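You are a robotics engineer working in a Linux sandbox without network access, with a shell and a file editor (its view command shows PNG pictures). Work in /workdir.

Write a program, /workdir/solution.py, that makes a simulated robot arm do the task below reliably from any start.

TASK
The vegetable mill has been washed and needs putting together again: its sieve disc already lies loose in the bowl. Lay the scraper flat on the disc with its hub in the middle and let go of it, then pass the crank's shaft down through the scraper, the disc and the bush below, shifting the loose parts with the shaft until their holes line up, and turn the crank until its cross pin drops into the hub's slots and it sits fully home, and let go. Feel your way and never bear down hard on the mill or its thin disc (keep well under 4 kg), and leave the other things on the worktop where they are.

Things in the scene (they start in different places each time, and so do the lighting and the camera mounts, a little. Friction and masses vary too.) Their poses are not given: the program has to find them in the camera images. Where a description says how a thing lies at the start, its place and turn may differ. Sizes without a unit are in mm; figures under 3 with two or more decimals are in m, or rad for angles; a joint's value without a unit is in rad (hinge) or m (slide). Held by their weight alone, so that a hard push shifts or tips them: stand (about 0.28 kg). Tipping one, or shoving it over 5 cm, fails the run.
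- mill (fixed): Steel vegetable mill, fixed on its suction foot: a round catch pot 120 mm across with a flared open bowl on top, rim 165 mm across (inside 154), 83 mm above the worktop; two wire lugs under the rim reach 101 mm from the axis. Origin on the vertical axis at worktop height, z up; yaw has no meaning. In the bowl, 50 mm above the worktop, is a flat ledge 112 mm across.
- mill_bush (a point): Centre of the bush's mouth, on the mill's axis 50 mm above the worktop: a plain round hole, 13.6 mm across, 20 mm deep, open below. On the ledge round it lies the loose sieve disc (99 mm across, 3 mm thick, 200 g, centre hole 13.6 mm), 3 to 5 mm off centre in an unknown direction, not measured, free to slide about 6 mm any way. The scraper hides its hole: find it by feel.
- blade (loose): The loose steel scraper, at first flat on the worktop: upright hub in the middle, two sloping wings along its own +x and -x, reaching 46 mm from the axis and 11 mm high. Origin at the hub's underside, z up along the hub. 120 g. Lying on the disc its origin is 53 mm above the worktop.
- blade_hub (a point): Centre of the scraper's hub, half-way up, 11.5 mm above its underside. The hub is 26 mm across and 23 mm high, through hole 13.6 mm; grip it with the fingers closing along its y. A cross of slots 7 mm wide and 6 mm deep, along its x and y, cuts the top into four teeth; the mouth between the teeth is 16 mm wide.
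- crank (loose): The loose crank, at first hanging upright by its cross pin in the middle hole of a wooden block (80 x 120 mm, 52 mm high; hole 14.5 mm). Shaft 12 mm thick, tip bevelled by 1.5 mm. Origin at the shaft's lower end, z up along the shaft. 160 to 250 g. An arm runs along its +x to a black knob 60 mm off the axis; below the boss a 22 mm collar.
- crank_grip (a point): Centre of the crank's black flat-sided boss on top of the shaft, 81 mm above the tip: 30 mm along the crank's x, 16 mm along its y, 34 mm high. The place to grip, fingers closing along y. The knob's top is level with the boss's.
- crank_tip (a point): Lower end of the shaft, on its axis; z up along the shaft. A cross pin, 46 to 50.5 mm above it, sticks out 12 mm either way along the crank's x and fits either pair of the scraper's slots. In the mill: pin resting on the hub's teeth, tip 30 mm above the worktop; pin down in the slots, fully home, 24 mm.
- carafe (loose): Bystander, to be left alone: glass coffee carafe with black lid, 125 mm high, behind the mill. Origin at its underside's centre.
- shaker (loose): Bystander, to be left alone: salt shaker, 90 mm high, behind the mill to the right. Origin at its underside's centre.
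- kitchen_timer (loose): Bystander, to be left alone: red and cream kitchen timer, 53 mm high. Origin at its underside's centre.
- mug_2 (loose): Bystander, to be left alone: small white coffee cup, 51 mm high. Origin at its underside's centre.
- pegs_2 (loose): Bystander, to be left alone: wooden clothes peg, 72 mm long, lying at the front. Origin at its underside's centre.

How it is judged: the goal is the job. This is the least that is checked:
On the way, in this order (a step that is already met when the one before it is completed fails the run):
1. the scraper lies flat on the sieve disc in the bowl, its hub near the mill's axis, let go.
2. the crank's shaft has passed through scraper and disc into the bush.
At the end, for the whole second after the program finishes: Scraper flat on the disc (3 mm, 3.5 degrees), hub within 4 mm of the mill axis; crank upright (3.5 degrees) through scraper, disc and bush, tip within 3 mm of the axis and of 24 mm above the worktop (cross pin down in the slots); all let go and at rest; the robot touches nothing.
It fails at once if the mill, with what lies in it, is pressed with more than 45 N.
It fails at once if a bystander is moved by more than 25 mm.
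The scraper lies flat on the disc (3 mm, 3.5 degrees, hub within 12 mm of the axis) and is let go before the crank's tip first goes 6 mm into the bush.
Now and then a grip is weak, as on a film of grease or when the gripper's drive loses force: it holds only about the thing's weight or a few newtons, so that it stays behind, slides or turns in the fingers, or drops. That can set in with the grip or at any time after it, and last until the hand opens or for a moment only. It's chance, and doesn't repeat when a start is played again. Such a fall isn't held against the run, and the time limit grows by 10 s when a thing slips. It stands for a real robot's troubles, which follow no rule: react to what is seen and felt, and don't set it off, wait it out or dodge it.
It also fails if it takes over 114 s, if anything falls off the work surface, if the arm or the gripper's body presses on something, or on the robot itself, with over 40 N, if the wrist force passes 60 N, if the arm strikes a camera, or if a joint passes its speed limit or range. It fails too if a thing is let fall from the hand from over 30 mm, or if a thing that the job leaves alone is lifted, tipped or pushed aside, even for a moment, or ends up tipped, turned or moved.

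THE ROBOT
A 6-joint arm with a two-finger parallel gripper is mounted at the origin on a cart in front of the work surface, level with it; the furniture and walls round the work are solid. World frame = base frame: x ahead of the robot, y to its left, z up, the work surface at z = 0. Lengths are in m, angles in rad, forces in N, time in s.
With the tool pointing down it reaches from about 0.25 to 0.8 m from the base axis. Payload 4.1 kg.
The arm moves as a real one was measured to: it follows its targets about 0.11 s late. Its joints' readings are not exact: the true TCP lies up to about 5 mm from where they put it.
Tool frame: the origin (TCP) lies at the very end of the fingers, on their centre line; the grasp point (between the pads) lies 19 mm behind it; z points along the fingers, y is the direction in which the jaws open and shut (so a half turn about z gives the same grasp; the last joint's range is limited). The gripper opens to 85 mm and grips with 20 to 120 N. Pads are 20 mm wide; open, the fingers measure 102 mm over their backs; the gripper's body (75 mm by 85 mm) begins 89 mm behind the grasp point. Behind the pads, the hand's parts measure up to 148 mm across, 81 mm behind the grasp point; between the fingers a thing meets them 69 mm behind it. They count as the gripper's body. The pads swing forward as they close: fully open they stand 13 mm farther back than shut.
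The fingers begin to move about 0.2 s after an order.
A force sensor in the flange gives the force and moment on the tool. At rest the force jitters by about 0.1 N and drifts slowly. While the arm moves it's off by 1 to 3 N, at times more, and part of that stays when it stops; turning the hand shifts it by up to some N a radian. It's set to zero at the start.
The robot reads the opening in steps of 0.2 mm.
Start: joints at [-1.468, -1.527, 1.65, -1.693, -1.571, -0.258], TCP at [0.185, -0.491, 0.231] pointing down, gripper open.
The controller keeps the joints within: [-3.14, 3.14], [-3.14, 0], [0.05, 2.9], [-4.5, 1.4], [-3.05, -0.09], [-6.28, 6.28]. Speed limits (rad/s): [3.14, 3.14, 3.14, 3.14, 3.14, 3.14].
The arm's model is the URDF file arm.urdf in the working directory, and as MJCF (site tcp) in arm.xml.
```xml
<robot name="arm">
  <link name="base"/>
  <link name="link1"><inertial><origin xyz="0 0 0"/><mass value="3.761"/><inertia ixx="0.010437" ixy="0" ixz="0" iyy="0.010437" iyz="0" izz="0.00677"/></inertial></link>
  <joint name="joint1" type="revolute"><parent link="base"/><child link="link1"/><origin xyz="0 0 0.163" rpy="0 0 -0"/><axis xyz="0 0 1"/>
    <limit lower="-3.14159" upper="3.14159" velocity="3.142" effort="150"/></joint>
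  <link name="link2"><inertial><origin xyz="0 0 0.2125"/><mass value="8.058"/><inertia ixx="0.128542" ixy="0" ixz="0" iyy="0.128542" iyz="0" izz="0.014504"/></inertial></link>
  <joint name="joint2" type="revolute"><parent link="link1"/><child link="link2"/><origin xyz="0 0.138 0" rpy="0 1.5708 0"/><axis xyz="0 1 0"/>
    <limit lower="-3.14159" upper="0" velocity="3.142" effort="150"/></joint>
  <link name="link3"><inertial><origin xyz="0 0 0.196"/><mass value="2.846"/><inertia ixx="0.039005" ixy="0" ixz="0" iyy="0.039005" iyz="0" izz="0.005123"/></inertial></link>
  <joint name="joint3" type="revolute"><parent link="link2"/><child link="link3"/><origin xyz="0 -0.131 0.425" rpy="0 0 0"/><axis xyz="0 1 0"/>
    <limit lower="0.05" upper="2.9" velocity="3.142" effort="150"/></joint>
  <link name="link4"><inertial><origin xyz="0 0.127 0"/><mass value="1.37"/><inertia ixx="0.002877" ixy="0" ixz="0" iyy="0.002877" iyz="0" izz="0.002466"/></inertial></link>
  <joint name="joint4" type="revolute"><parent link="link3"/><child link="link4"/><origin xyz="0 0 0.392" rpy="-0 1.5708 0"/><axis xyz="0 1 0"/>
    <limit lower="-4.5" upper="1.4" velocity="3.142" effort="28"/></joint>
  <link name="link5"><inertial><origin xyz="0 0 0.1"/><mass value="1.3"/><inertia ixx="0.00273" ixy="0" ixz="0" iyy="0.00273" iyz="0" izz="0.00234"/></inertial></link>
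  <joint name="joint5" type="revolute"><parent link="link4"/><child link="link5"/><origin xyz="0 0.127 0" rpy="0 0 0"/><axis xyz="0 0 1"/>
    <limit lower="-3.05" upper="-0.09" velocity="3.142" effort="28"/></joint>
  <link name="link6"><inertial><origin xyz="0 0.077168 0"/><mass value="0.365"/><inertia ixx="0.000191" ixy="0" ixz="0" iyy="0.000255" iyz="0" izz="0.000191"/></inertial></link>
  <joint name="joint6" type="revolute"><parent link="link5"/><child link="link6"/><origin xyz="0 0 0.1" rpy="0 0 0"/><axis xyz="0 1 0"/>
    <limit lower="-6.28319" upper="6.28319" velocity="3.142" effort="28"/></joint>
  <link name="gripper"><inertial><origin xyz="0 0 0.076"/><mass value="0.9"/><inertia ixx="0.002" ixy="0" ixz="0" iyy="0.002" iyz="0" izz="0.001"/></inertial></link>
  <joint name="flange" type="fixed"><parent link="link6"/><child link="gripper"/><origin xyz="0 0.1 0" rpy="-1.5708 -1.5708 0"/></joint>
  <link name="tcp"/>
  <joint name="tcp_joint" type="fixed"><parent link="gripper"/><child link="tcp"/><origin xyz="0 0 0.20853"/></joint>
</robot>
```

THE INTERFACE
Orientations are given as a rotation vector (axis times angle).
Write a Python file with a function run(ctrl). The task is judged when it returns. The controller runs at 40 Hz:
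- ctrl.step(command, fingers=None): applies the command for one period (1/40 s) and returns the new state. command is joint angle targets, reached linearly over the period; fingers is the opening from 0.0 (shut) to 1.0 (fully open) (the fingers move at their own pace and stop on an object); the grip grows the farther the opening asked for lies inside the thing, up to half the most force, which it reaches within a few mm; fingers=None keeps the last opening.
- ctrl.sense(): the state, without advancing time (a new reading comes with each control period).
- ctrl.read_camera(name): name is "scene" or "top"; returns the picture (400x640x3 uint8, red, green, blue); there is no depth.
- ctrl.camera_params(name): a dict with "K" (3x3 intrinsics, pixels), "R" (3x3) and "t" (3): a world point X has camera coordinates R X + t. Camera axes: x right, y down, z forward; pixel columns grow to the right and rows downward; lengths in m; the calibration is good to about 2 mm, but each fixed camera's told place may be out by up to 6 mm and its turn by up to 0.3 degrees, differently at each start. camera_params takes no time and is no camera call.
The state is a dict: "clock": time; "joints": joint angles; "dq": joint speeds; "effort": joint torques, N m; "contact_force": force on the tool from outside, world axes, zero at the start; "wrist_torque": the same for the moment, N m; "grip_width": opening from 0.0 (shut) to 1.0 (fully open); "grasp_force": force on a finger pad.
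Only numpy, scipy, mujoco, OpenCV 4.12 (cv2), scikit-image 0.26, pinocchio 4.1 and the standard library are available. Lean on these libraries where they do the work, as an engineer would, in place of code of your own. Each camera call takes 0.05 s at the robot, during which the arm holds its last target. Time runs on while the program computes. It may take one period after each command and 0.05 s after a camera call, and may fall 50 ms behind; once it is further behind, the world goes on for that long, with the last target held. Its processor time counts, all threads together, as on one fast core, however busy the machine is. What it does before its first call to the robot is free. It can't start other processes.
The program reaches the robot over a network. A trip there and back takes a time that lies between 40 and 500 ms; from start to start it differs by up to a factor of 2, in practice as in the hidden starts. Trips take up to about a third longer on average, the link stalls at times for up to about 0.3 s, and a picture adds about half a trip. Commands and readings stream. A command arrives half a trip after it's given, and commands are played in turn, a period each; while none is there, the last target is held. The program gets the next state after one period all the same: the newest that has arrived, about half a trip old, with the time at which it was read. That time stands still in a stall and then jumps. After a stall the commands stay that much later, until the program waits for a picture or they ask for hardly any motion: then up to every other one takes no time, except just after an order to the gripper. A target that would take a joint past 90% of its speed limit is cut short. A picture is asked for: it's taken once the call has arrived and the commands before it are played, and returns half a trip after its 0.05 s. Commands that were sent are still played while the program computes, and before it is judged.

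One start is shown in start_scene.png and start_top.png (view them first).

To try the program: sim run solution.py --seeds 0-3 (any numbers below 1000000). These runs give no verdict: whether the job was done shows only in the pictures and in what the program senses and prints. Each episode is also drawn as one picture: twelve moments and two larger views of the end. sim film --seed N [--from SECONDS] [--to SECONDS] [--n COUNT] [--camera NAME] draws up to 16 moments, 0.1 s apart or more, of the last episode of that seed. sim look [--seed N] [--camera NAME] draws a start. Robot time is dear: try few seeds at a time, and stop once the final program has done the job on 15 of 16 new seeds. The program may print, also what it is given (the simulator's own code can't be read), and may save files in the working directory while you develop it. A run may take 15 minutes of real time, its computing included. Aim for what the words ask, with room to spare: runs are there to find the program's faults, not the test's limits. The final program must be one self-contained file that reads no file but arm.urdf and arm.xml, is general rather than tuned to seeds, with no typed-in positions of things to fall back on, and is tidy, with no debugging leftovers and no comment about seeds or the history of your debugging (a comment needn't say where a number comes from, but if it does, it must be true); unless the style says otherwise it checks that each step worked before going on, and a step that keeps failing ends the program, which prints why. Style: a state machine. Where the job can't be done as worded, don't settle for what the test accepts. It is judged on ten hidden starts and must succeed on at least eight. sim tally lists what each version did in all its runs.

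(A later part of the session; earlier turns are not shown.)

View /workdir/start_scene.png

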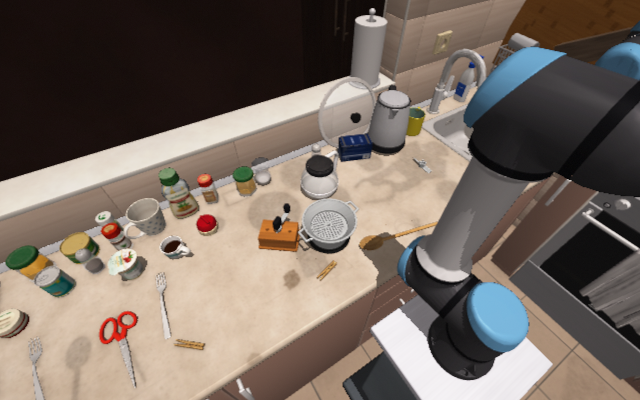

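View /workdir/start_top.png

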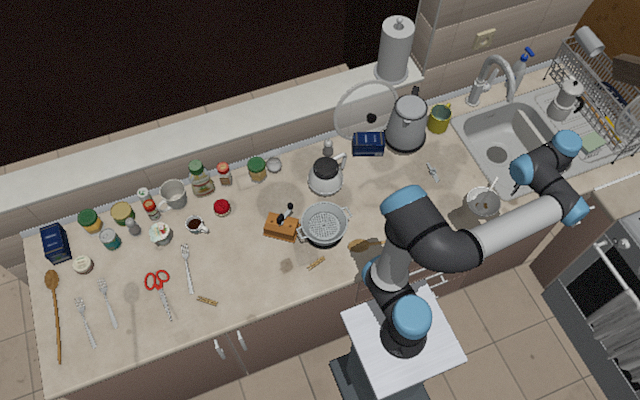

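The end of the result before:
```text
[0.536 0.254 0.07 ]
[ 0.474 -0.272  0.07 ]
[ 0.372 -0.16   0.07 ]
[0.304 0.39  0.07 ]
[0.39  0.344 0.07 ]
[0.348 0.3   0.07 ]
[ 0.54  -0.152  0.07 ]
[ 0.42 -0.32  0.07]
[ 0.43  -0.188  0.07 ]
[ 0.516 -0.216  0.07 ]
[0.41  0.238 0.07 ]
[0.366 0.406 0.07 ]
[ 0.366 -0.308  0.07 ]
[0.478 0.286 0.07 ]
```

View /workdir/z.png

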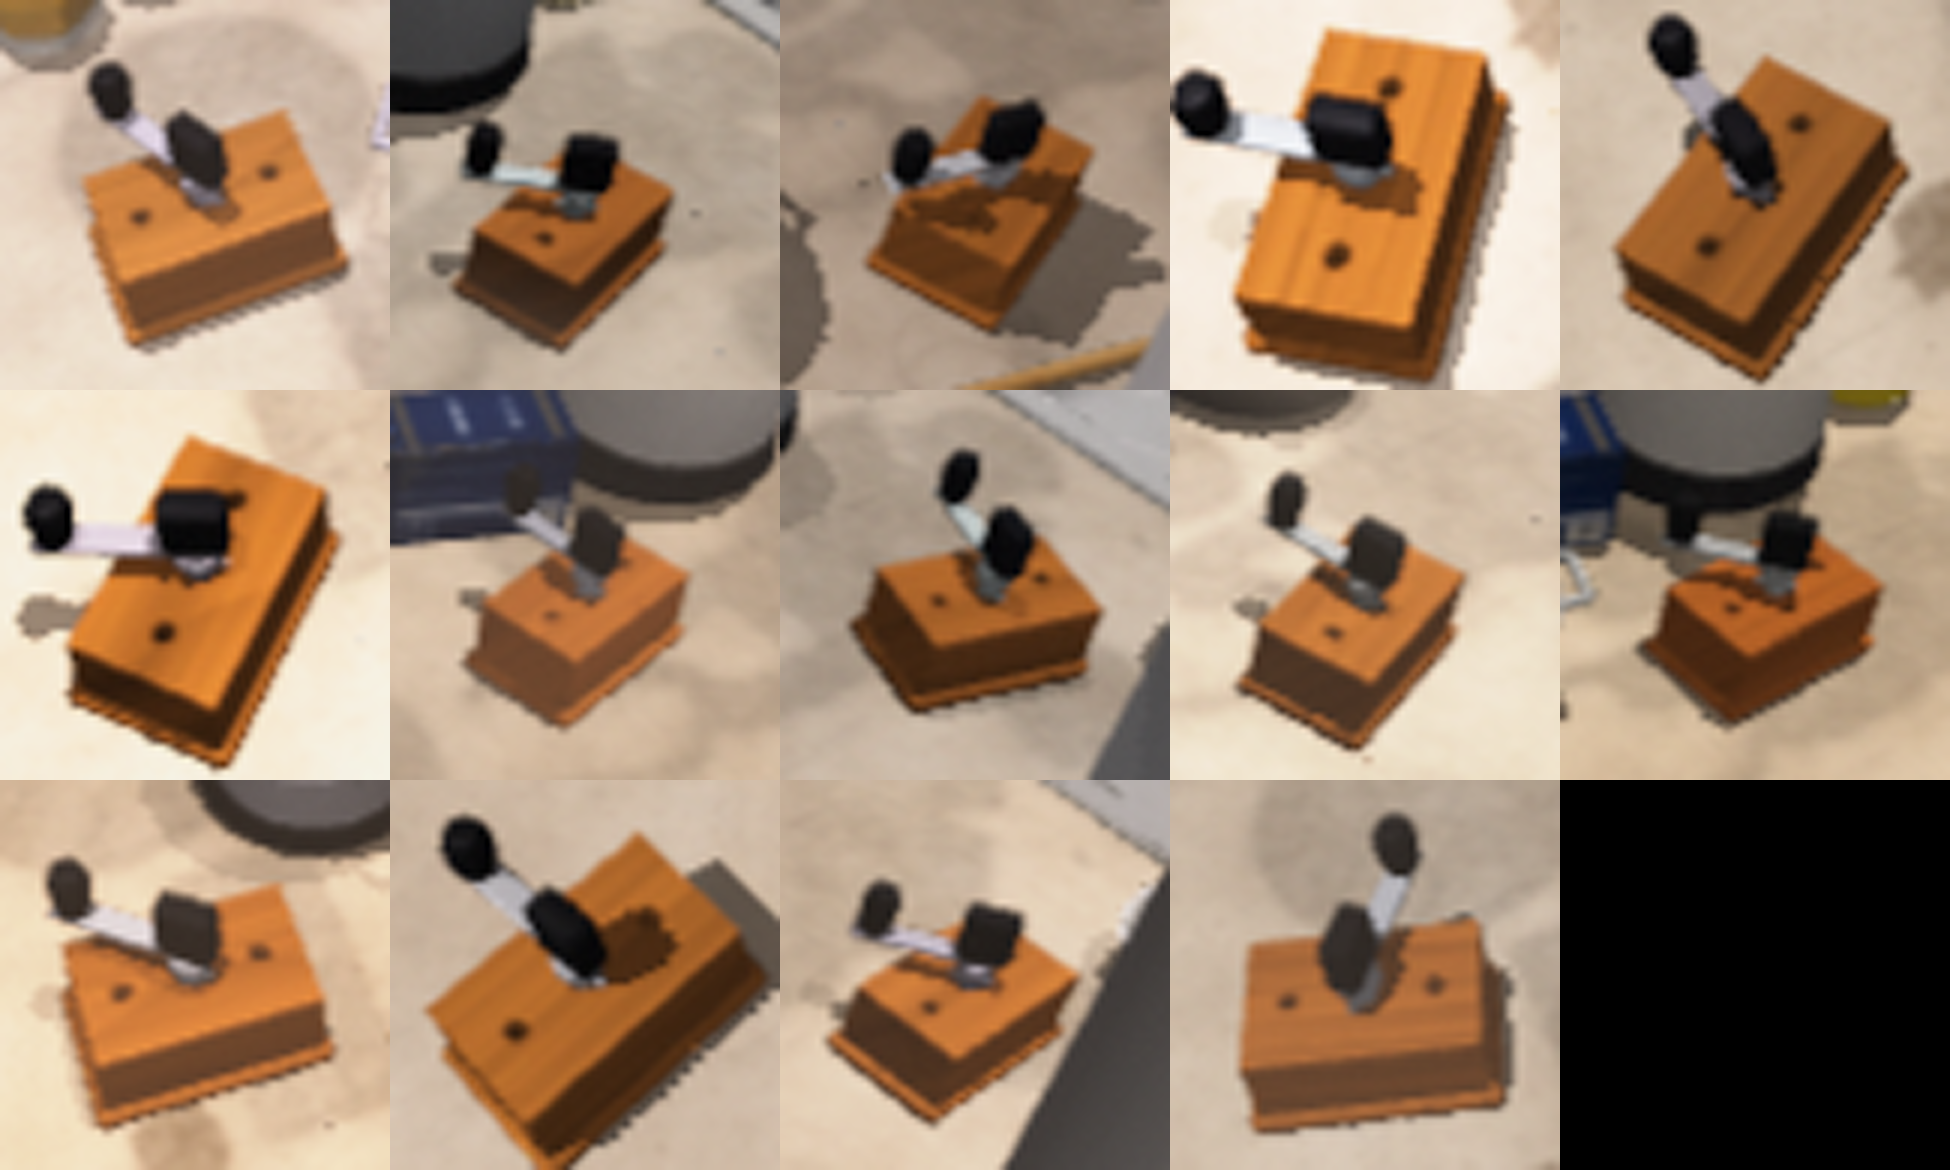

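```bash
cd /workdir; cat > vis.py <<'E'
import cv2
import numpy as np
from scipy.optimize import least_squares, minimize
from scipy.signal import fftconvolve

cv2.setNumThreads(1)
MM = 1e-3

def heading(yaw):
    return np.array([np.cos(yaw), np.sin(yaw), 0.0])

def rot_z(yaw):
    c, s = np.cos(yaw), np.sin(yaw)
    return np.array([[c, -s, 0], [s, c, 0], [0, 0, 1]])

# ---------------------------------------------------------------- vision

def prism(rx, ry, z0, z1, x=0.0, power=1.0):
    """Corner points of an upright rounded prism, given in mm; a power under 1 squares it off."""
    a = np.linspace(0, 2 * np.pi, 16, endpoint=False)
    c, s = (np.sign(v) * np.abs(v) ** power for v in (np.cos(a), np.sin(a)))
    return MM * np.vstack([np.c_[x + rx * c, ry * s, np.full(16, z)] for z in (z0, z1)])


def wing(side, w=PW if 'PW' in globals() else 8):
    return MM * np.array([[side * x, side * y, z] for x in (10, 46)
                          for y, z in ((-w, 0), (-w, 1.5), (w, 9.5), (w, 11))])

STEEL, BLACK = 0, 1
SCRAPER = [(STEEL, wing(1)), (STEEL, wing(-1)), (STEEL, prism(13, 13, 0, 21))]
CRANK = [(STEEL, prism(11, 11, 52, 60)), (STEEL, prism(36, 7, 60, 64, x=30, power=0.3)),
         (BLACK, prism(15, 8, 64, 97, power=0.5)), (BLACK, prism(8.5, 8.5, 71, 95, x=60))]


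class Picture:
    """One calibrated picture, with the colour cues and the maps of the worktop made from it."""
    CELL = 2 * MM
    XS = np.arange(0.22, 0.76, CELL)
    YS = np.arange(-0.52, 0.52, CELL)

    def __init__(self, rgb, params):
        self.P = np.asarray(params["K"]) @ np.c_[params["R"], params["t"]]
        self.rgb = rgb.astype(np.float32)
        self.grey = self.rgb.mean(axis=2)
        blue = np.log((self.rgb[..., 2] + 8) / (self.rgb[..., 0] + 8))
        self.blue = blue - np.median(self.plan(blue, 0.0))
        self.white = np.median(self.plan(self.grey, 0.0))

    def project(self, points):
        h = points @ self.P[:, :3].T + self.P[:, 3]
        return h[..., :2] / h[..., 2:]

    def sample(self, image, points):
        uv = self.project(points).astype(np.float32)
        return cv2.remap(image, uv, None, cv2.INTER_LINEAR, borderMode=cv2.BORDER_REPLICATE)

    def plan(self, image, z):
        """The image laid onto the level plane at height z; rows run along x, columns along y."""
        cells = np.array([[0, self.CELL, self.XS[0]], [self.CELL, 0, self.YS[0]], [0, 0, z], [0, 0, 1]])
        return cv2.warpPerspective(image, self.P @ cells, (len(self.YS), len(self.XS)),
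                                   flags=cv2.INTER_LINEAR | cv2.WARP_INVERSE_MAP, borderMode=cv2.BORDER_REPLICATE)

    def peak(self, score):
        i, j = np.unravel_index(score.argmax(), score.shape)
        return np.array([self.XS[i], self.YS[j]])

    def fit(self, model, cues, xy, z, yaws, radius):
        """Place and turn at which the model's outline agrees best with the cues (one per material, 0 to 1).

        Returns xy, yaw and the mean agreement inside the outline (-1 to 1)."""
        fine = 4
        corner = np.maximum(self.project(np.r_[xy, z + model[-1][1][:, 2].mean()]).astype(int) - radius, 0)
        votes = [2 * c[corner[1]:corner[1] + 2 * radius, corner[0]:corner[0] + 2 * radius] - 1 for c in cues]
        votes = [cv2.resize(v, None, fx=fine, fy=fine) for v in votes]

        def agreement(p):
            labels = np.zeros(votes[0].shape, np.uint8)
            for material, points in model:
                uv = self.project(points @ rot_z(p[2] / 40).T + [p[0] * MM, p[1] * MM, z])
                uv = ((uv - corner + 0.5) * fine - 0.5) * 16
                cv2.fillConvexPoly(labels, cv2.convexHull(uv.astype(np.int32)), material + 1, shift=4)
            return sum(v[labels == m + 1].sum() for m, v in enumerate(votes)), np.count_nonzero(labels)

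        p = max((np.r_[xy / MM, 40 * yaw] for yaw in yaws), key=lambda p: agreement(p)[0])
        for size in (5.0, 2.0):
            p = minimize(lambda p: -agreement(p)[0], p, method="Nelder-Mead",
                         options=dict(initial_simplex=p + size * np.eye(4, 3), xatol=0.2, fatol=1e9, maxfev=80)).x
        total, area = agreement(p)
        return p[:2] * MM, p[2] / 40, total / max(area, 1)


def ramp(value, zero, one):
    return np.clip((value - zero) / (one - zero), 0, 1)


def find_mill(pic):
    """Axis of the mill: a ring of the rim's size with the perforated disc inside it."""
    rim_z, rim_r = 80.5 * MM, 82.5 * MM
    colour = np.dstack([np.log(pic.grey + 20), 2 * pic.blue])
    flat = pic.plan(colour, rim_z)
    gx, gy = cv2.Sobel(flat, -1, 0, 1) / 8, cv2.Sobel(flat, -1, 1, 0) / 8
    edges = ((gx + 1j * gy) ** 2).sum(axis=2)
    edges /= np.abs(edges) + 0.02 ** 2
    u = np.arange(-45, 46) * pic.CELL
    offset = u[:, None] + 1j * u
    ring = np.exp(-((np.abs(offset) - rim_r + MM) / (3 * MM)) ** 2)
    score = fftconvolve(edges, ring / ring.sum() * np.exp(-2j * np.angle(offset)), "same").real
    speckle = np.abs(colour[..., 0] - cv2.medianBlur(colour[..., 0].copy(), 3))
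    score *= ramp(cv2.blur(pic.plan(np.minimum(speckle, 0.06), 53 * MM), (31, 31)), 0.005, 0.015)
    centre = pic.peak(score)

    angles = np.linspace(0, 2 * np.pi, 120, endpoint=False)
    rays = np.c_[np.cos(angles), np.sin(angles)]
    radii = rim_r + np.arange(-5, 7.1, 0.25) * MM
    for _ in range(2):
        points = centre + rays[:, None] * radii[:, None]
        profile = pic.sample(colour, np.dstack([points, np.full(points.shape[:2], rim_z)]))
        slope = np.linalg.norm(np.gradient(cv2.GaussianBlur(profile, (0, 0), 4, sigmaY=0.7), axis=1), axis=2)
        rim = points[np.arange(len(rays)), slope.argmax(axis=1)]
        fit = least_squares(lambda p: np.linalg.norm(rim / MM - p[:2], axis=1) - p[2],
                            np.r_[centre, rim_r] / MM, loss="cauchy")
        centre = fit.x[:2] * MM
    return centre, score.max(), fit.x[2], np.mean(np.abs(fit.fun)<1.5)


def find_scraper(pic):
    """The scraper on the worktop: a steel-coloured bar with bare worktop all round it."""
    steel = ramp(pic.blue, 0.03, 0.2)
    flat = cv2.resize(pic.plan(steel, 8 * MM), None, fx=0.5, fy=0.5, interpolation=cv2.INTER_AREA)
    u = np.arange(-17, 18) * 4.0
    x, y = np.meshgrid(u, u, indexing="ij")
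    scores = []
    for yaw in np.arange(0, np.pi, np.pi / 12):
        along, across = np.abs(x * np.cos(yaw) + y * np.sin(yaw)), np.abs(y * np.cos(yaw) - x * np.sin(yaw))
        inside = (along < 44) & (across < 7)
        around = (along < 64) & (across < 36) & ((along > 54) | (across > 20))
        scores.append(cv2.filter2D(flat, -1, inside / inside.sum() - 2 * around / around.sum()))
    score = cv2.resize(np.max(scores, axis=0), None, fx=2, fy=2)
    xy = pic.peak(score)
    level = np.percentile(pic.sample(pic.blue, np.dstack([xy[0] + x * MM, xy[1] + y * MM, 0 * x + 8 * MM])), [40, 96])
    return pic.fit(SCRAPER, [ramp(pic.blue, *level)], xy, 0.0, np.arange(0, np.pi, np.pi / 12), 28), score.max()


def find_crank(pic):
    """The crank in its stand: black boss and knob joined by a steel arm, over orange wood."""
    red, green, _ = cv2.split(pic.rgb + 8)
    wood = ramp(pic.blue, -0.35, -0.55) * (green > 0.4 * red) * (green < 0.72 * red)
    stand = cv2.GaussianBlur(pic.plan(wood, 35 * MM), (0, 0), 14)
    near = stand > 0.5 * stand.max()
    neutral = ramp(pic.blue, -0.4, -0.1)
    dark = ramp(pic.grey / pic.white, 0.65, 0.25)
    black = dark * neutral * ramp(pic.blue, 0.7, 0.45)
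    steel = ramp(pic.blue, 0.0, 0.2) * (1 - dark)
    xy = pic.peak(near * cv2.GaussianBlur(pic.plan(black, 87 * MM), (0, 0), 5))
    return pic.fit(CRANK, [steel, black], xy, 6 * MM, np.arange(0, 2 * np.pi, np.pi / 18), 42), stand.max()
E
cat > t3.py <<'E'
import vis,pickle,glob,time,sys
from vis import *
def draw(pic,model,xy,yaw,z,r):
    c=pic.project(np.r_[xy,z+model[-1][1][:,2].mean()]).astype(int)-r;k=300/(2*r)
    im=cv2.resize(pic.rgb[c[1]:c[1]+2*r,c[0]:c[0]+2*r].astype('u1'),(300,300),interpolation=cv2.INTER_CUBIC)
    for m,P in model:
        uv=(pic.project(P@rot_z(yaw).T+np.r_[xy,z])-c+.5)*k-.5
        cv2.polylines(im,[cv2.convexHull(np.round(uv).astype('i4'))],True,(0,255,0),1)
    return im
if __name__=='__main__':
  J=[]
  for f in sorted(glob.glob('data/c_*.pkl')):
    d=pickle.load(open(f,'rb'));t=time.process_time()
    pic=Picture(d['scene'][0],d['scene_p'])
    m=find_mill(pic);t1=time.process_time();s=find_scraper(pic);t2=time.process_time();c=find_crank(pic);t3=time.process_time()
    print(f[7:13],np.round(np.r_[m],3),np.round(np.r_[s[0]+(s[1],)],3),np.round(np.r_[c[0]+(c[1],)],3),np.round([t1-t,t2-t1,t3-t2],2))
    J.append(np.hstack([draw(pic,[(0,prism(82.5,82.5,80.5,80.5))],m[0],0,0,36),draw(pic,SCRAPER,*s[0][:2],0,20),draw(pic,CRANK,*c[0][:2],.006,30)]))
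  cv2.imwrite('z.png',np.vstack([np.hstack(J[i:i+2]) for i in range(0,14,2)])[...,::-1])
E
python t3.py
```

View /workdir/z.png

```text
247808 [4.6300e-01 7.7000e-02 8.2200e-01 8.3179e+01 9.5800e-01] [ 0.403 -0.288  2.852  0.546  0.572] [0.556 0.24  0.289 0.436 0.824] [0.12 0.35 0.09]
255107 [5.5400e-01 4.3000e-02 8.3800e-01 8.2966e+01 8.5800e-01] [0.526 0.296 2.066 0.563 0.823] [ 0.495 -0.29   0.732  0.449  0.771] [0.1  0.29 0.11]
268474 [5.0800e-01 1.9000e-02 8.1800e-01 8.2827e+01 9.7500e-01] [0.612 0.215 2.889 0.693 0.926] [ 0.399 -0.201  1.36   0.492  0.771] [0.1  0.32 0.13]
269239 [ 0.533 -0.088  0.831 82.589  0.733] [0.388 0.399 0.802 0.411 0.691] [0.329 0.381 0.748 0.423 0.747] [0.11 0.31 0.11]
273206 [ 5.19e-01 -7.50e-02  8.33e-01  8.22e+01  8.17e-01] [0.489 0.334 0.124 0.459 0.795] [0.412 0.337 0.127 0.57  0.786] [0.09 0.29 0.1 ]
275121 [5.8200e-01 2.5000e-02 7.6600e-01 8.1337e+01 6.3300e-01] [ 0.519 -0.257  1.521  0.524  0.521] [0.375 0.286 0.985 0.386 0.755] [0.09 0.3  0.14]
276926 [5.7100e-01 7.7000e-02 8.2600e-01 8.2984e+01 8.4200e-01] [0.377 0.256 1.81  0.575 0.826] [ 0.57  -0.178  0.065  0.598  0.846] [0.09 0.28 0.1 ]
278867 [5.6300e-01 7.0000e-03 8.2200e-01 8.3181e+01 9.0800e-01] [0.445 0.302 2.522 0.582 0.806] [ 0.437 -0.358  5.904  0.505  0.897] [0.11 0.35 0.13]
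280046 [ 0.562  0.118  0.784 82.263  0.783] [ 0.246 -0.041  2.127  0.691  0.638] [ 0.446 -0.205  0.166  0.215  0.719] [0.1  0.31 0.11]
280567 [ 6.2100e-01 -5.2000e-02  7.9500e-01  8.2349e+01  7.8300e-01] [0.56  0.266 1.662 0.563 0.821] [ 0.564 -0.265  1.277  0.422  0.871] [0.11 0.32 0.09]
280947 [ 0.558  0.091  0.798 83.686  0.933] [ 0.572 -0.412  1.975  0.623  0.74 ] [0.433 0.229 0.681 0.465 0.788] [0.1  0.29 0.1 ]
284274 [ 0.551  0.101  0.781 82.245  0.842] [0.461 0.415 0.335 0.531 0.831] [0.386 0.402 0.347 0.586 0.786] [0.09 0.29 0.11]
284466 [ 5.080e-01 -1.000e-02  8.590e-01  8.264e+01  8.330e-01] [0.431 0.335 1.825 0.504 0.691] [ 0.387 -0.331  0.665  0.413  0.808] [0.11 0.34 0.13]
284954 [4.6200e-01 6.1000e-02 8.1900e-01 8.2582e+01 9.7500e-01] [ 0.457 -0.31   1.239  0.556  0.775] [0.493 0.284 5.45  0.476 0.761] [0.09 0.34 0.14]
```

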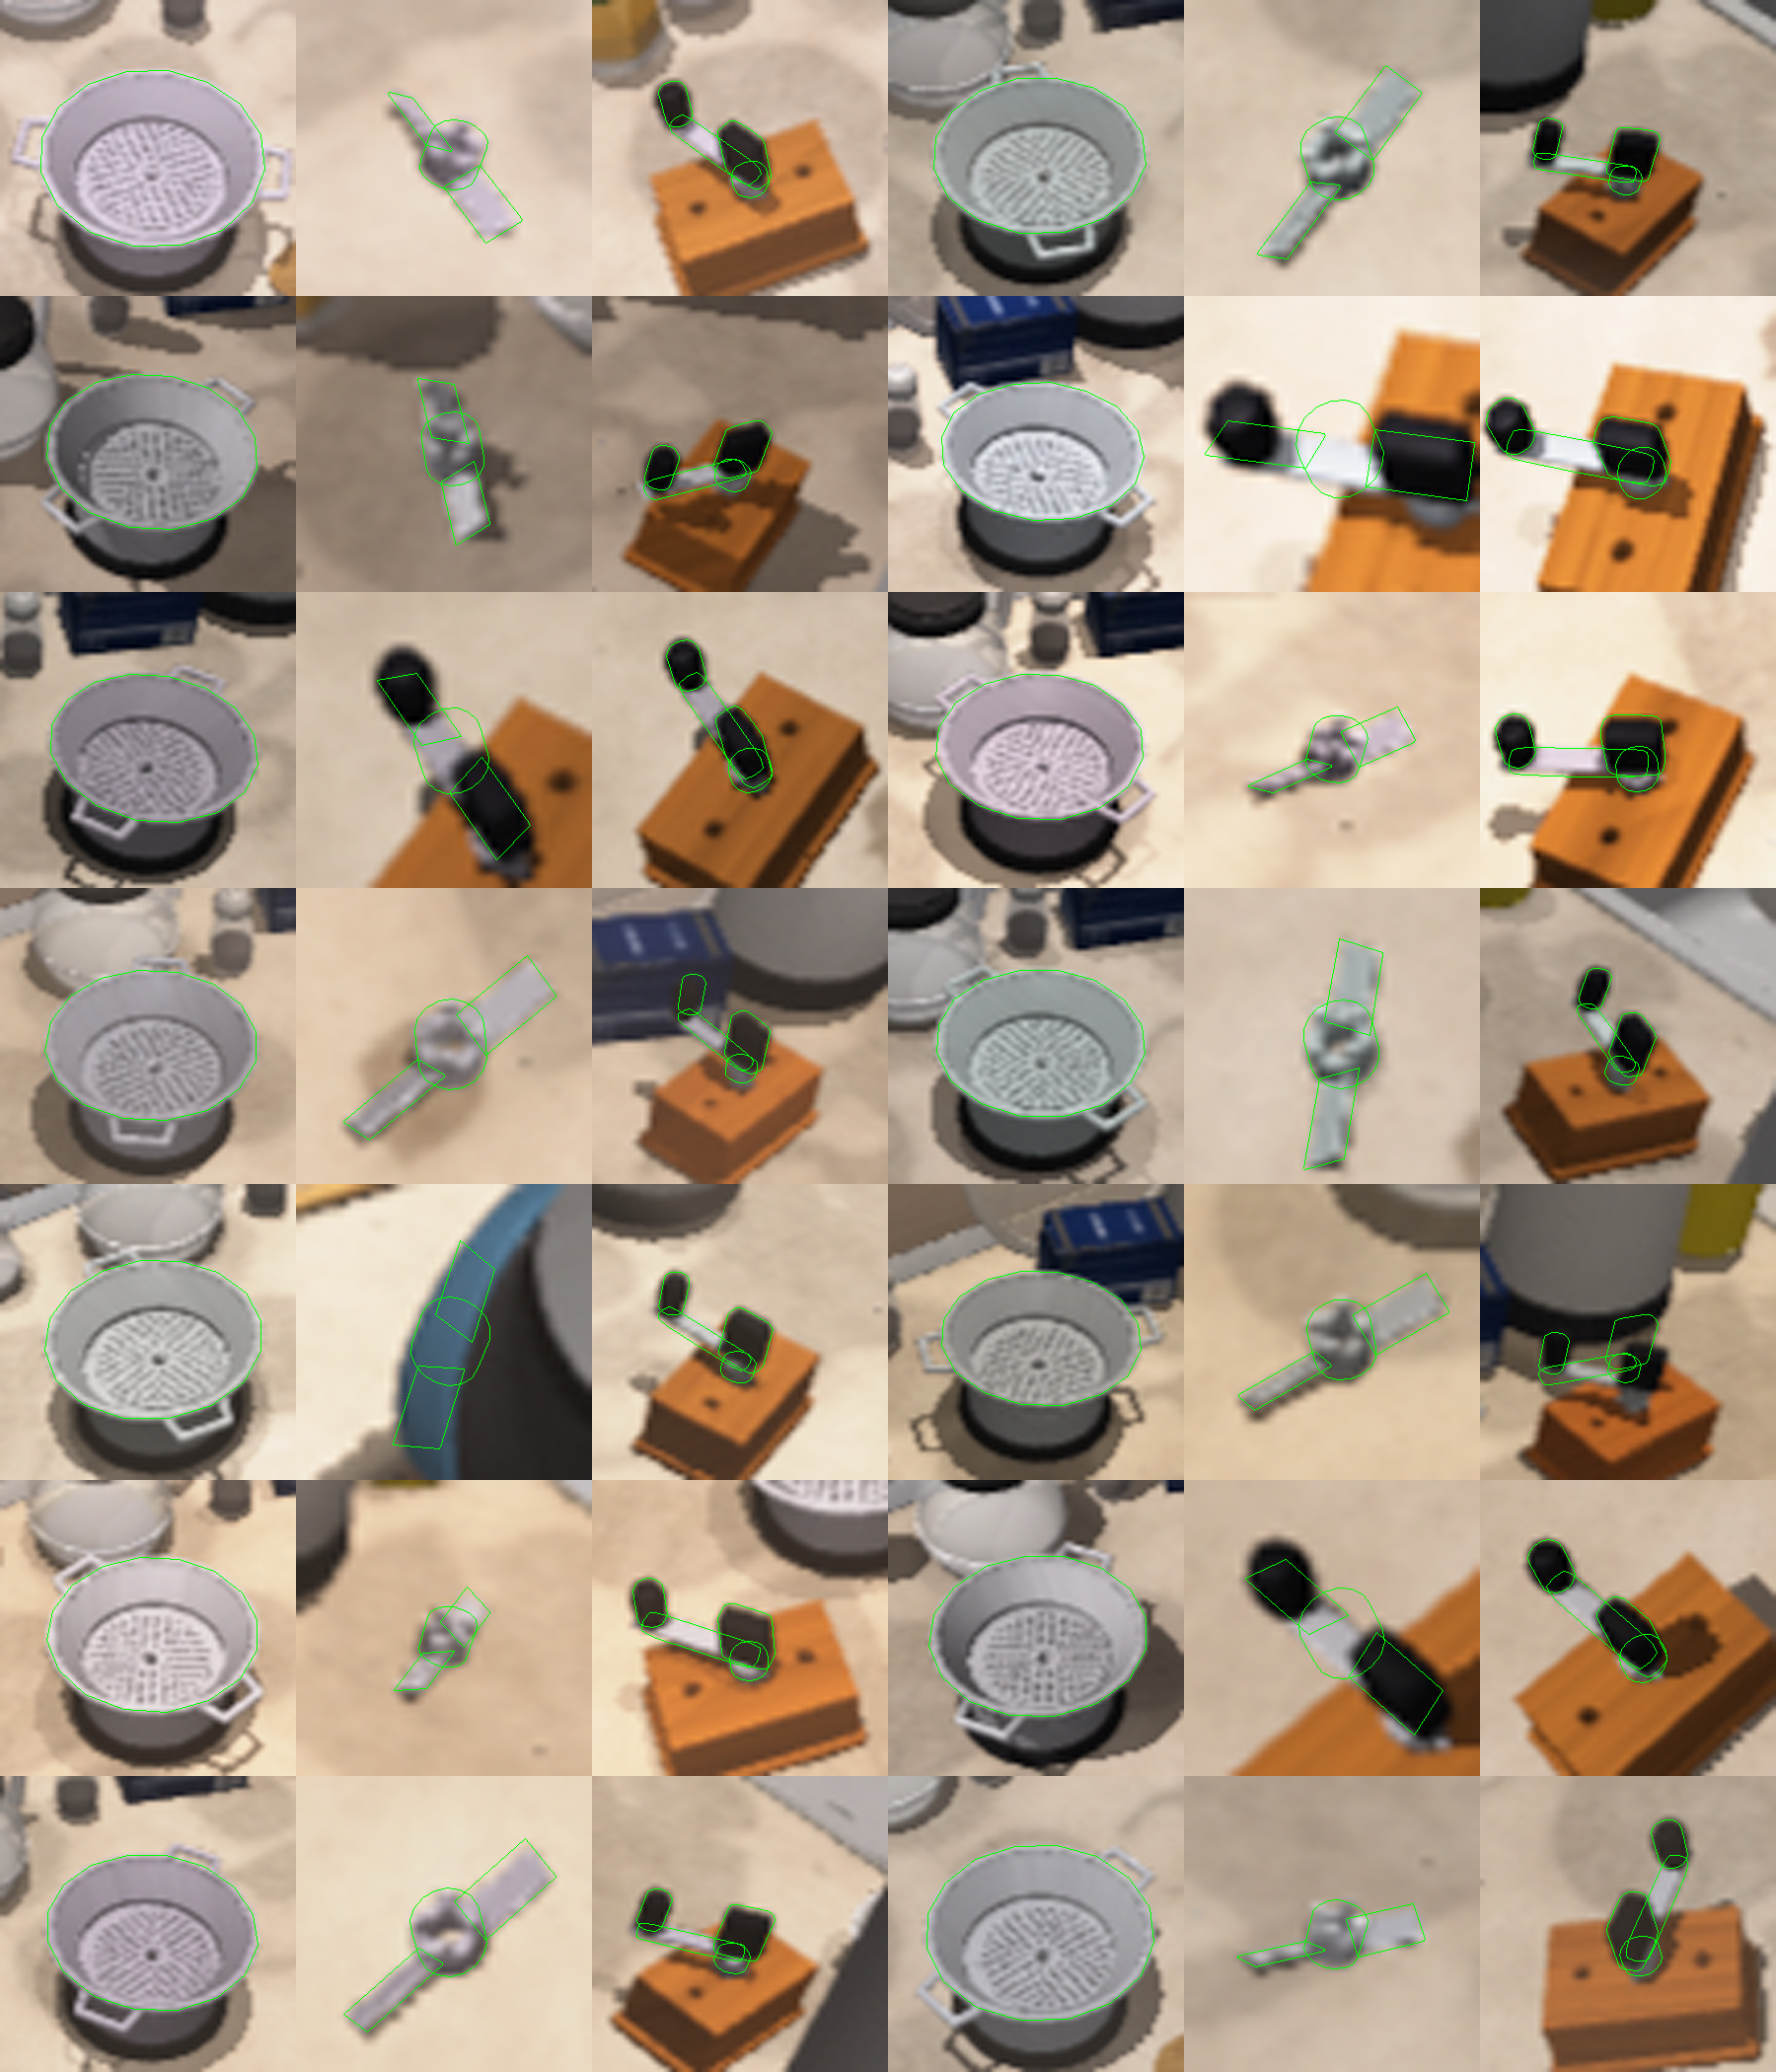

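```bash
cd /workdir; python - <<'E'
s=open('vis.py').read()
s=s.replace("def wing(side, w=PW if 'PW' in globals() else 8):","def wing(side):").replace("((-w, 0), (-w, 1.5), (w, 9.5), (w, 11))","((-8, 0), (-8, 1.5), (8, 9.5), (8, 11))")
s=s.replace("prism(8.5, 8.5, 71, 95, x=60))]","prism(9, 9, 71, 95, x=60))]\nSTAND = [(0, block(40, 60, 0, 6)), (0, block(34, 54, 0, 52))]")
s=s.replace("def wing(","""def block(rx, ry, z0, z1):
    return MM * np.array([[x, y, z] for x in (-rx, rx) for y in (-ry, ry) for z in (z0, z1)])


def wing(""")
s=s.replace("def fit(self, model, cues, xy, z, yaws, radius):","def fit(self, model, cues, xy, z, yaws, radius, tether=0.0):")
s=s.replace("p = minimize(lambda p: -agreement(p)[0], p,","p = minimize(lambda p: tether * np.sum((p[:2] - xy / MM) ** 2) - agreement(p)[0], p,")
s=s.replace("""    steel = ramp(pic.blue, 0.03, 0.2)
    flat = cv2.resize(pic.plan(steel, 8 * MM), None, fx=0.5, fy=0.5, interpolation=cv2.INTER_AREA)
""","""    steel = ramp(pic.blue, 0.03, 0.15) * ramp(pic.blue, 0.7, 0.5) * ramp(pic.grey / pic.white, 0.2, 0.4)
    taken = np.maximum(ramp(np.abs(pic.blue), 0.05, 0.2), ramp(pic.grey / pic.white, 0.3, 0.2))
    steel, taken = (pic.plan(cv2.blur(cue, (2, 2)), 8 * MM)[::2, ::2] for cue in (steel, taken))
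""")
s=s.replace("scores.append(cv2.filter2D(flat, -1, inside / inside.sum() - 2 * around / around.sum()))","scores.append(cv2.filter2D(steel, -1, inside / inside.sum()) - cv2.filter2D(taken, -1, 1.5 * around / around.sum()))")
s=s.replace("    near = stand > 0.5 * stand.max()\n","    st = pic.fit(STAND, [wood], pic.peak(stand), 0.0, np.arange(0, np.pi, np.pi / 12), 42)\n")
s=s.replace("""    xy = pic.peak(near * cv2.GaussianBlur(pic.plan(black, 87 * MM), (0, 0), 5))
    return pic.fit(CRANK, [steel, black], xy, 6 * MM, np.arange(0, 2 * np.pi, np.pi / 18), 42), stand.max()""","""    r = pic.fit(CRANK, [steel, black], st[0], 6 * MM, np.arange(0, 2 * np.pi, np.pi / 18), 42, tether=2)
    pic.st=st
    return r, st[2]""")
s=s.replace("    wood = ramp(pic.blue, -0.35, -0.55) * (green > 0.4 * red) * (green < 0.72 * red)","    wood = ramp(pic.blue, -0.2, -0.6) * ramp(green / red, 0.35, 0.42) * ramp(green / red, 0.85, 0.75)")
open('vis.py','w').write(s)
s=open('t3.py').read()
s=s.replace("print(f[7:13],","np.set_printoptions(suppress=True,linewidth=200);print(f[7:13],np.round((c[0][0]-pic.st[0])*1e3,1),").replace("draw(pic,[(0,prism(82.5,82.5,80.5,80.5))],m[0],0,0,36)","draw(pic,STAND,*pic.st[:2],0,36)")
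open('t3.py','w').write(s)
E
python t3.py
```

View /workdir/z.png

```text
247808 [-1.6  0.7] [ 0.463  0.077  0.822 83.179  0.958] [ 0.403 -0.288  2.852  0.54   0.751] [0.557 0.24  0.289 0.431 0.751] [0.06 0.37 0.08]
255107 [-0.5  1.8] [ 0.554  0.043  0.838 82.966  0.858] [0.527 0.295 2.062 0.568 0.844] [ 0.495 -0.29   0.743  0.443  0.463] [0.06 0.47 0.08]
268474 [0.1 1.8] [ 0.508  0.019  0.818 82.827  0.975] [0.612 0.215 2.889 0.697 0.932] [ 0.399 -0.201  1.374  0.481  0.581] [0.05 0.46 0.13]
269239 [-1.8  0.5] [ 0.533 -0.088  0.831 82.589  0.733] [ 0.398 -0.222  1.12   0.456  0.69 ] [0.329 0.381 0.747 0.415 0.727] [0.08 0.47 0.14]
273206 [-2.8  0.8] [ 0.519 -0.075  0.833 82.2    0.817] [ 0.456 -0.348  0.196  0.542  0.785] [0.412 0.337 0.125 0.556 0.752] [0.08 0.52 0.14]
275121 [-0.8  0.7] [ 0.582  0.025  0.766 81.337  0.633] [ 0.638 -0.082  0.033  0.827  0.486] [0.375 0.286 0.983 0.378 0.695] [0.06 0.37 0.08]
276926 [ 4.2 -1.7] [ 0.571  0.077  0.826 82.984  0.842] [0.377 0.257 1.815 0.583 0.838] [ 0.57  -0.177  0.061  0.595  0.443] [0.05 0.38 0.07]
278867 [-0.5  1.4] [ 0.563  0.007  0.822 83.181  0.908] [0.445 0.302 2.526 0.585 0.843] [ 0.438 -0.359  5.908  0.494  0.747] [0.05 0.38 0.08]
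280046 [-2.3  2.2] [ 0.562  0.118  0.784 82.263  0.783] [0.666 0.137 2.322 0.882 0.422] [ 0.447 -0.206  0.175  0.207  0.484] [0.05 0.41 0.09]
280567 [-0.5  2.3] [ 0.621 -0.052  0.795 82.349  0.783] [0.56  0.265 1.664 0.56  0.837] [ 0.54  -0.253  0.613  0.582  0.666] [0.06 0.4  0.1 ]
280947 [-0.2  0.6] [ 0.558  0.091  0.798 83.686  0.933] [ 0.572 -0.412  1.977  0.625  0.609] [0.434 0.229 0.679 0.456 0.655] [0.06 0.37 0.08]
284274 [-2.9 -0.8] [ 0.551  0.101  0.781 82.245  0.842] [ 0.381 -0.239  0.678  0.528  0.768] [0.386 0.402 0.349 0.569 0.781] [0.05 0.37 0.08]
284466 [0.6 0.7] [ 0.508 -0.01   0.859 82.64   0.833] [0.431 0.335 1.812 0.51  0.8  ] [ 0.388 -0.331  0.665  0.405  0.557] [0.05 0.37 0.08]
284954 [-2.1 -0.4] [ 0.462  0.061  0.819 82.582  0.975] [ 0.457 -0.31   1.24   0.565  0.823] [0.492 0.284 5.446 0.469 0.608] [0.05 0.37 0.07]
```

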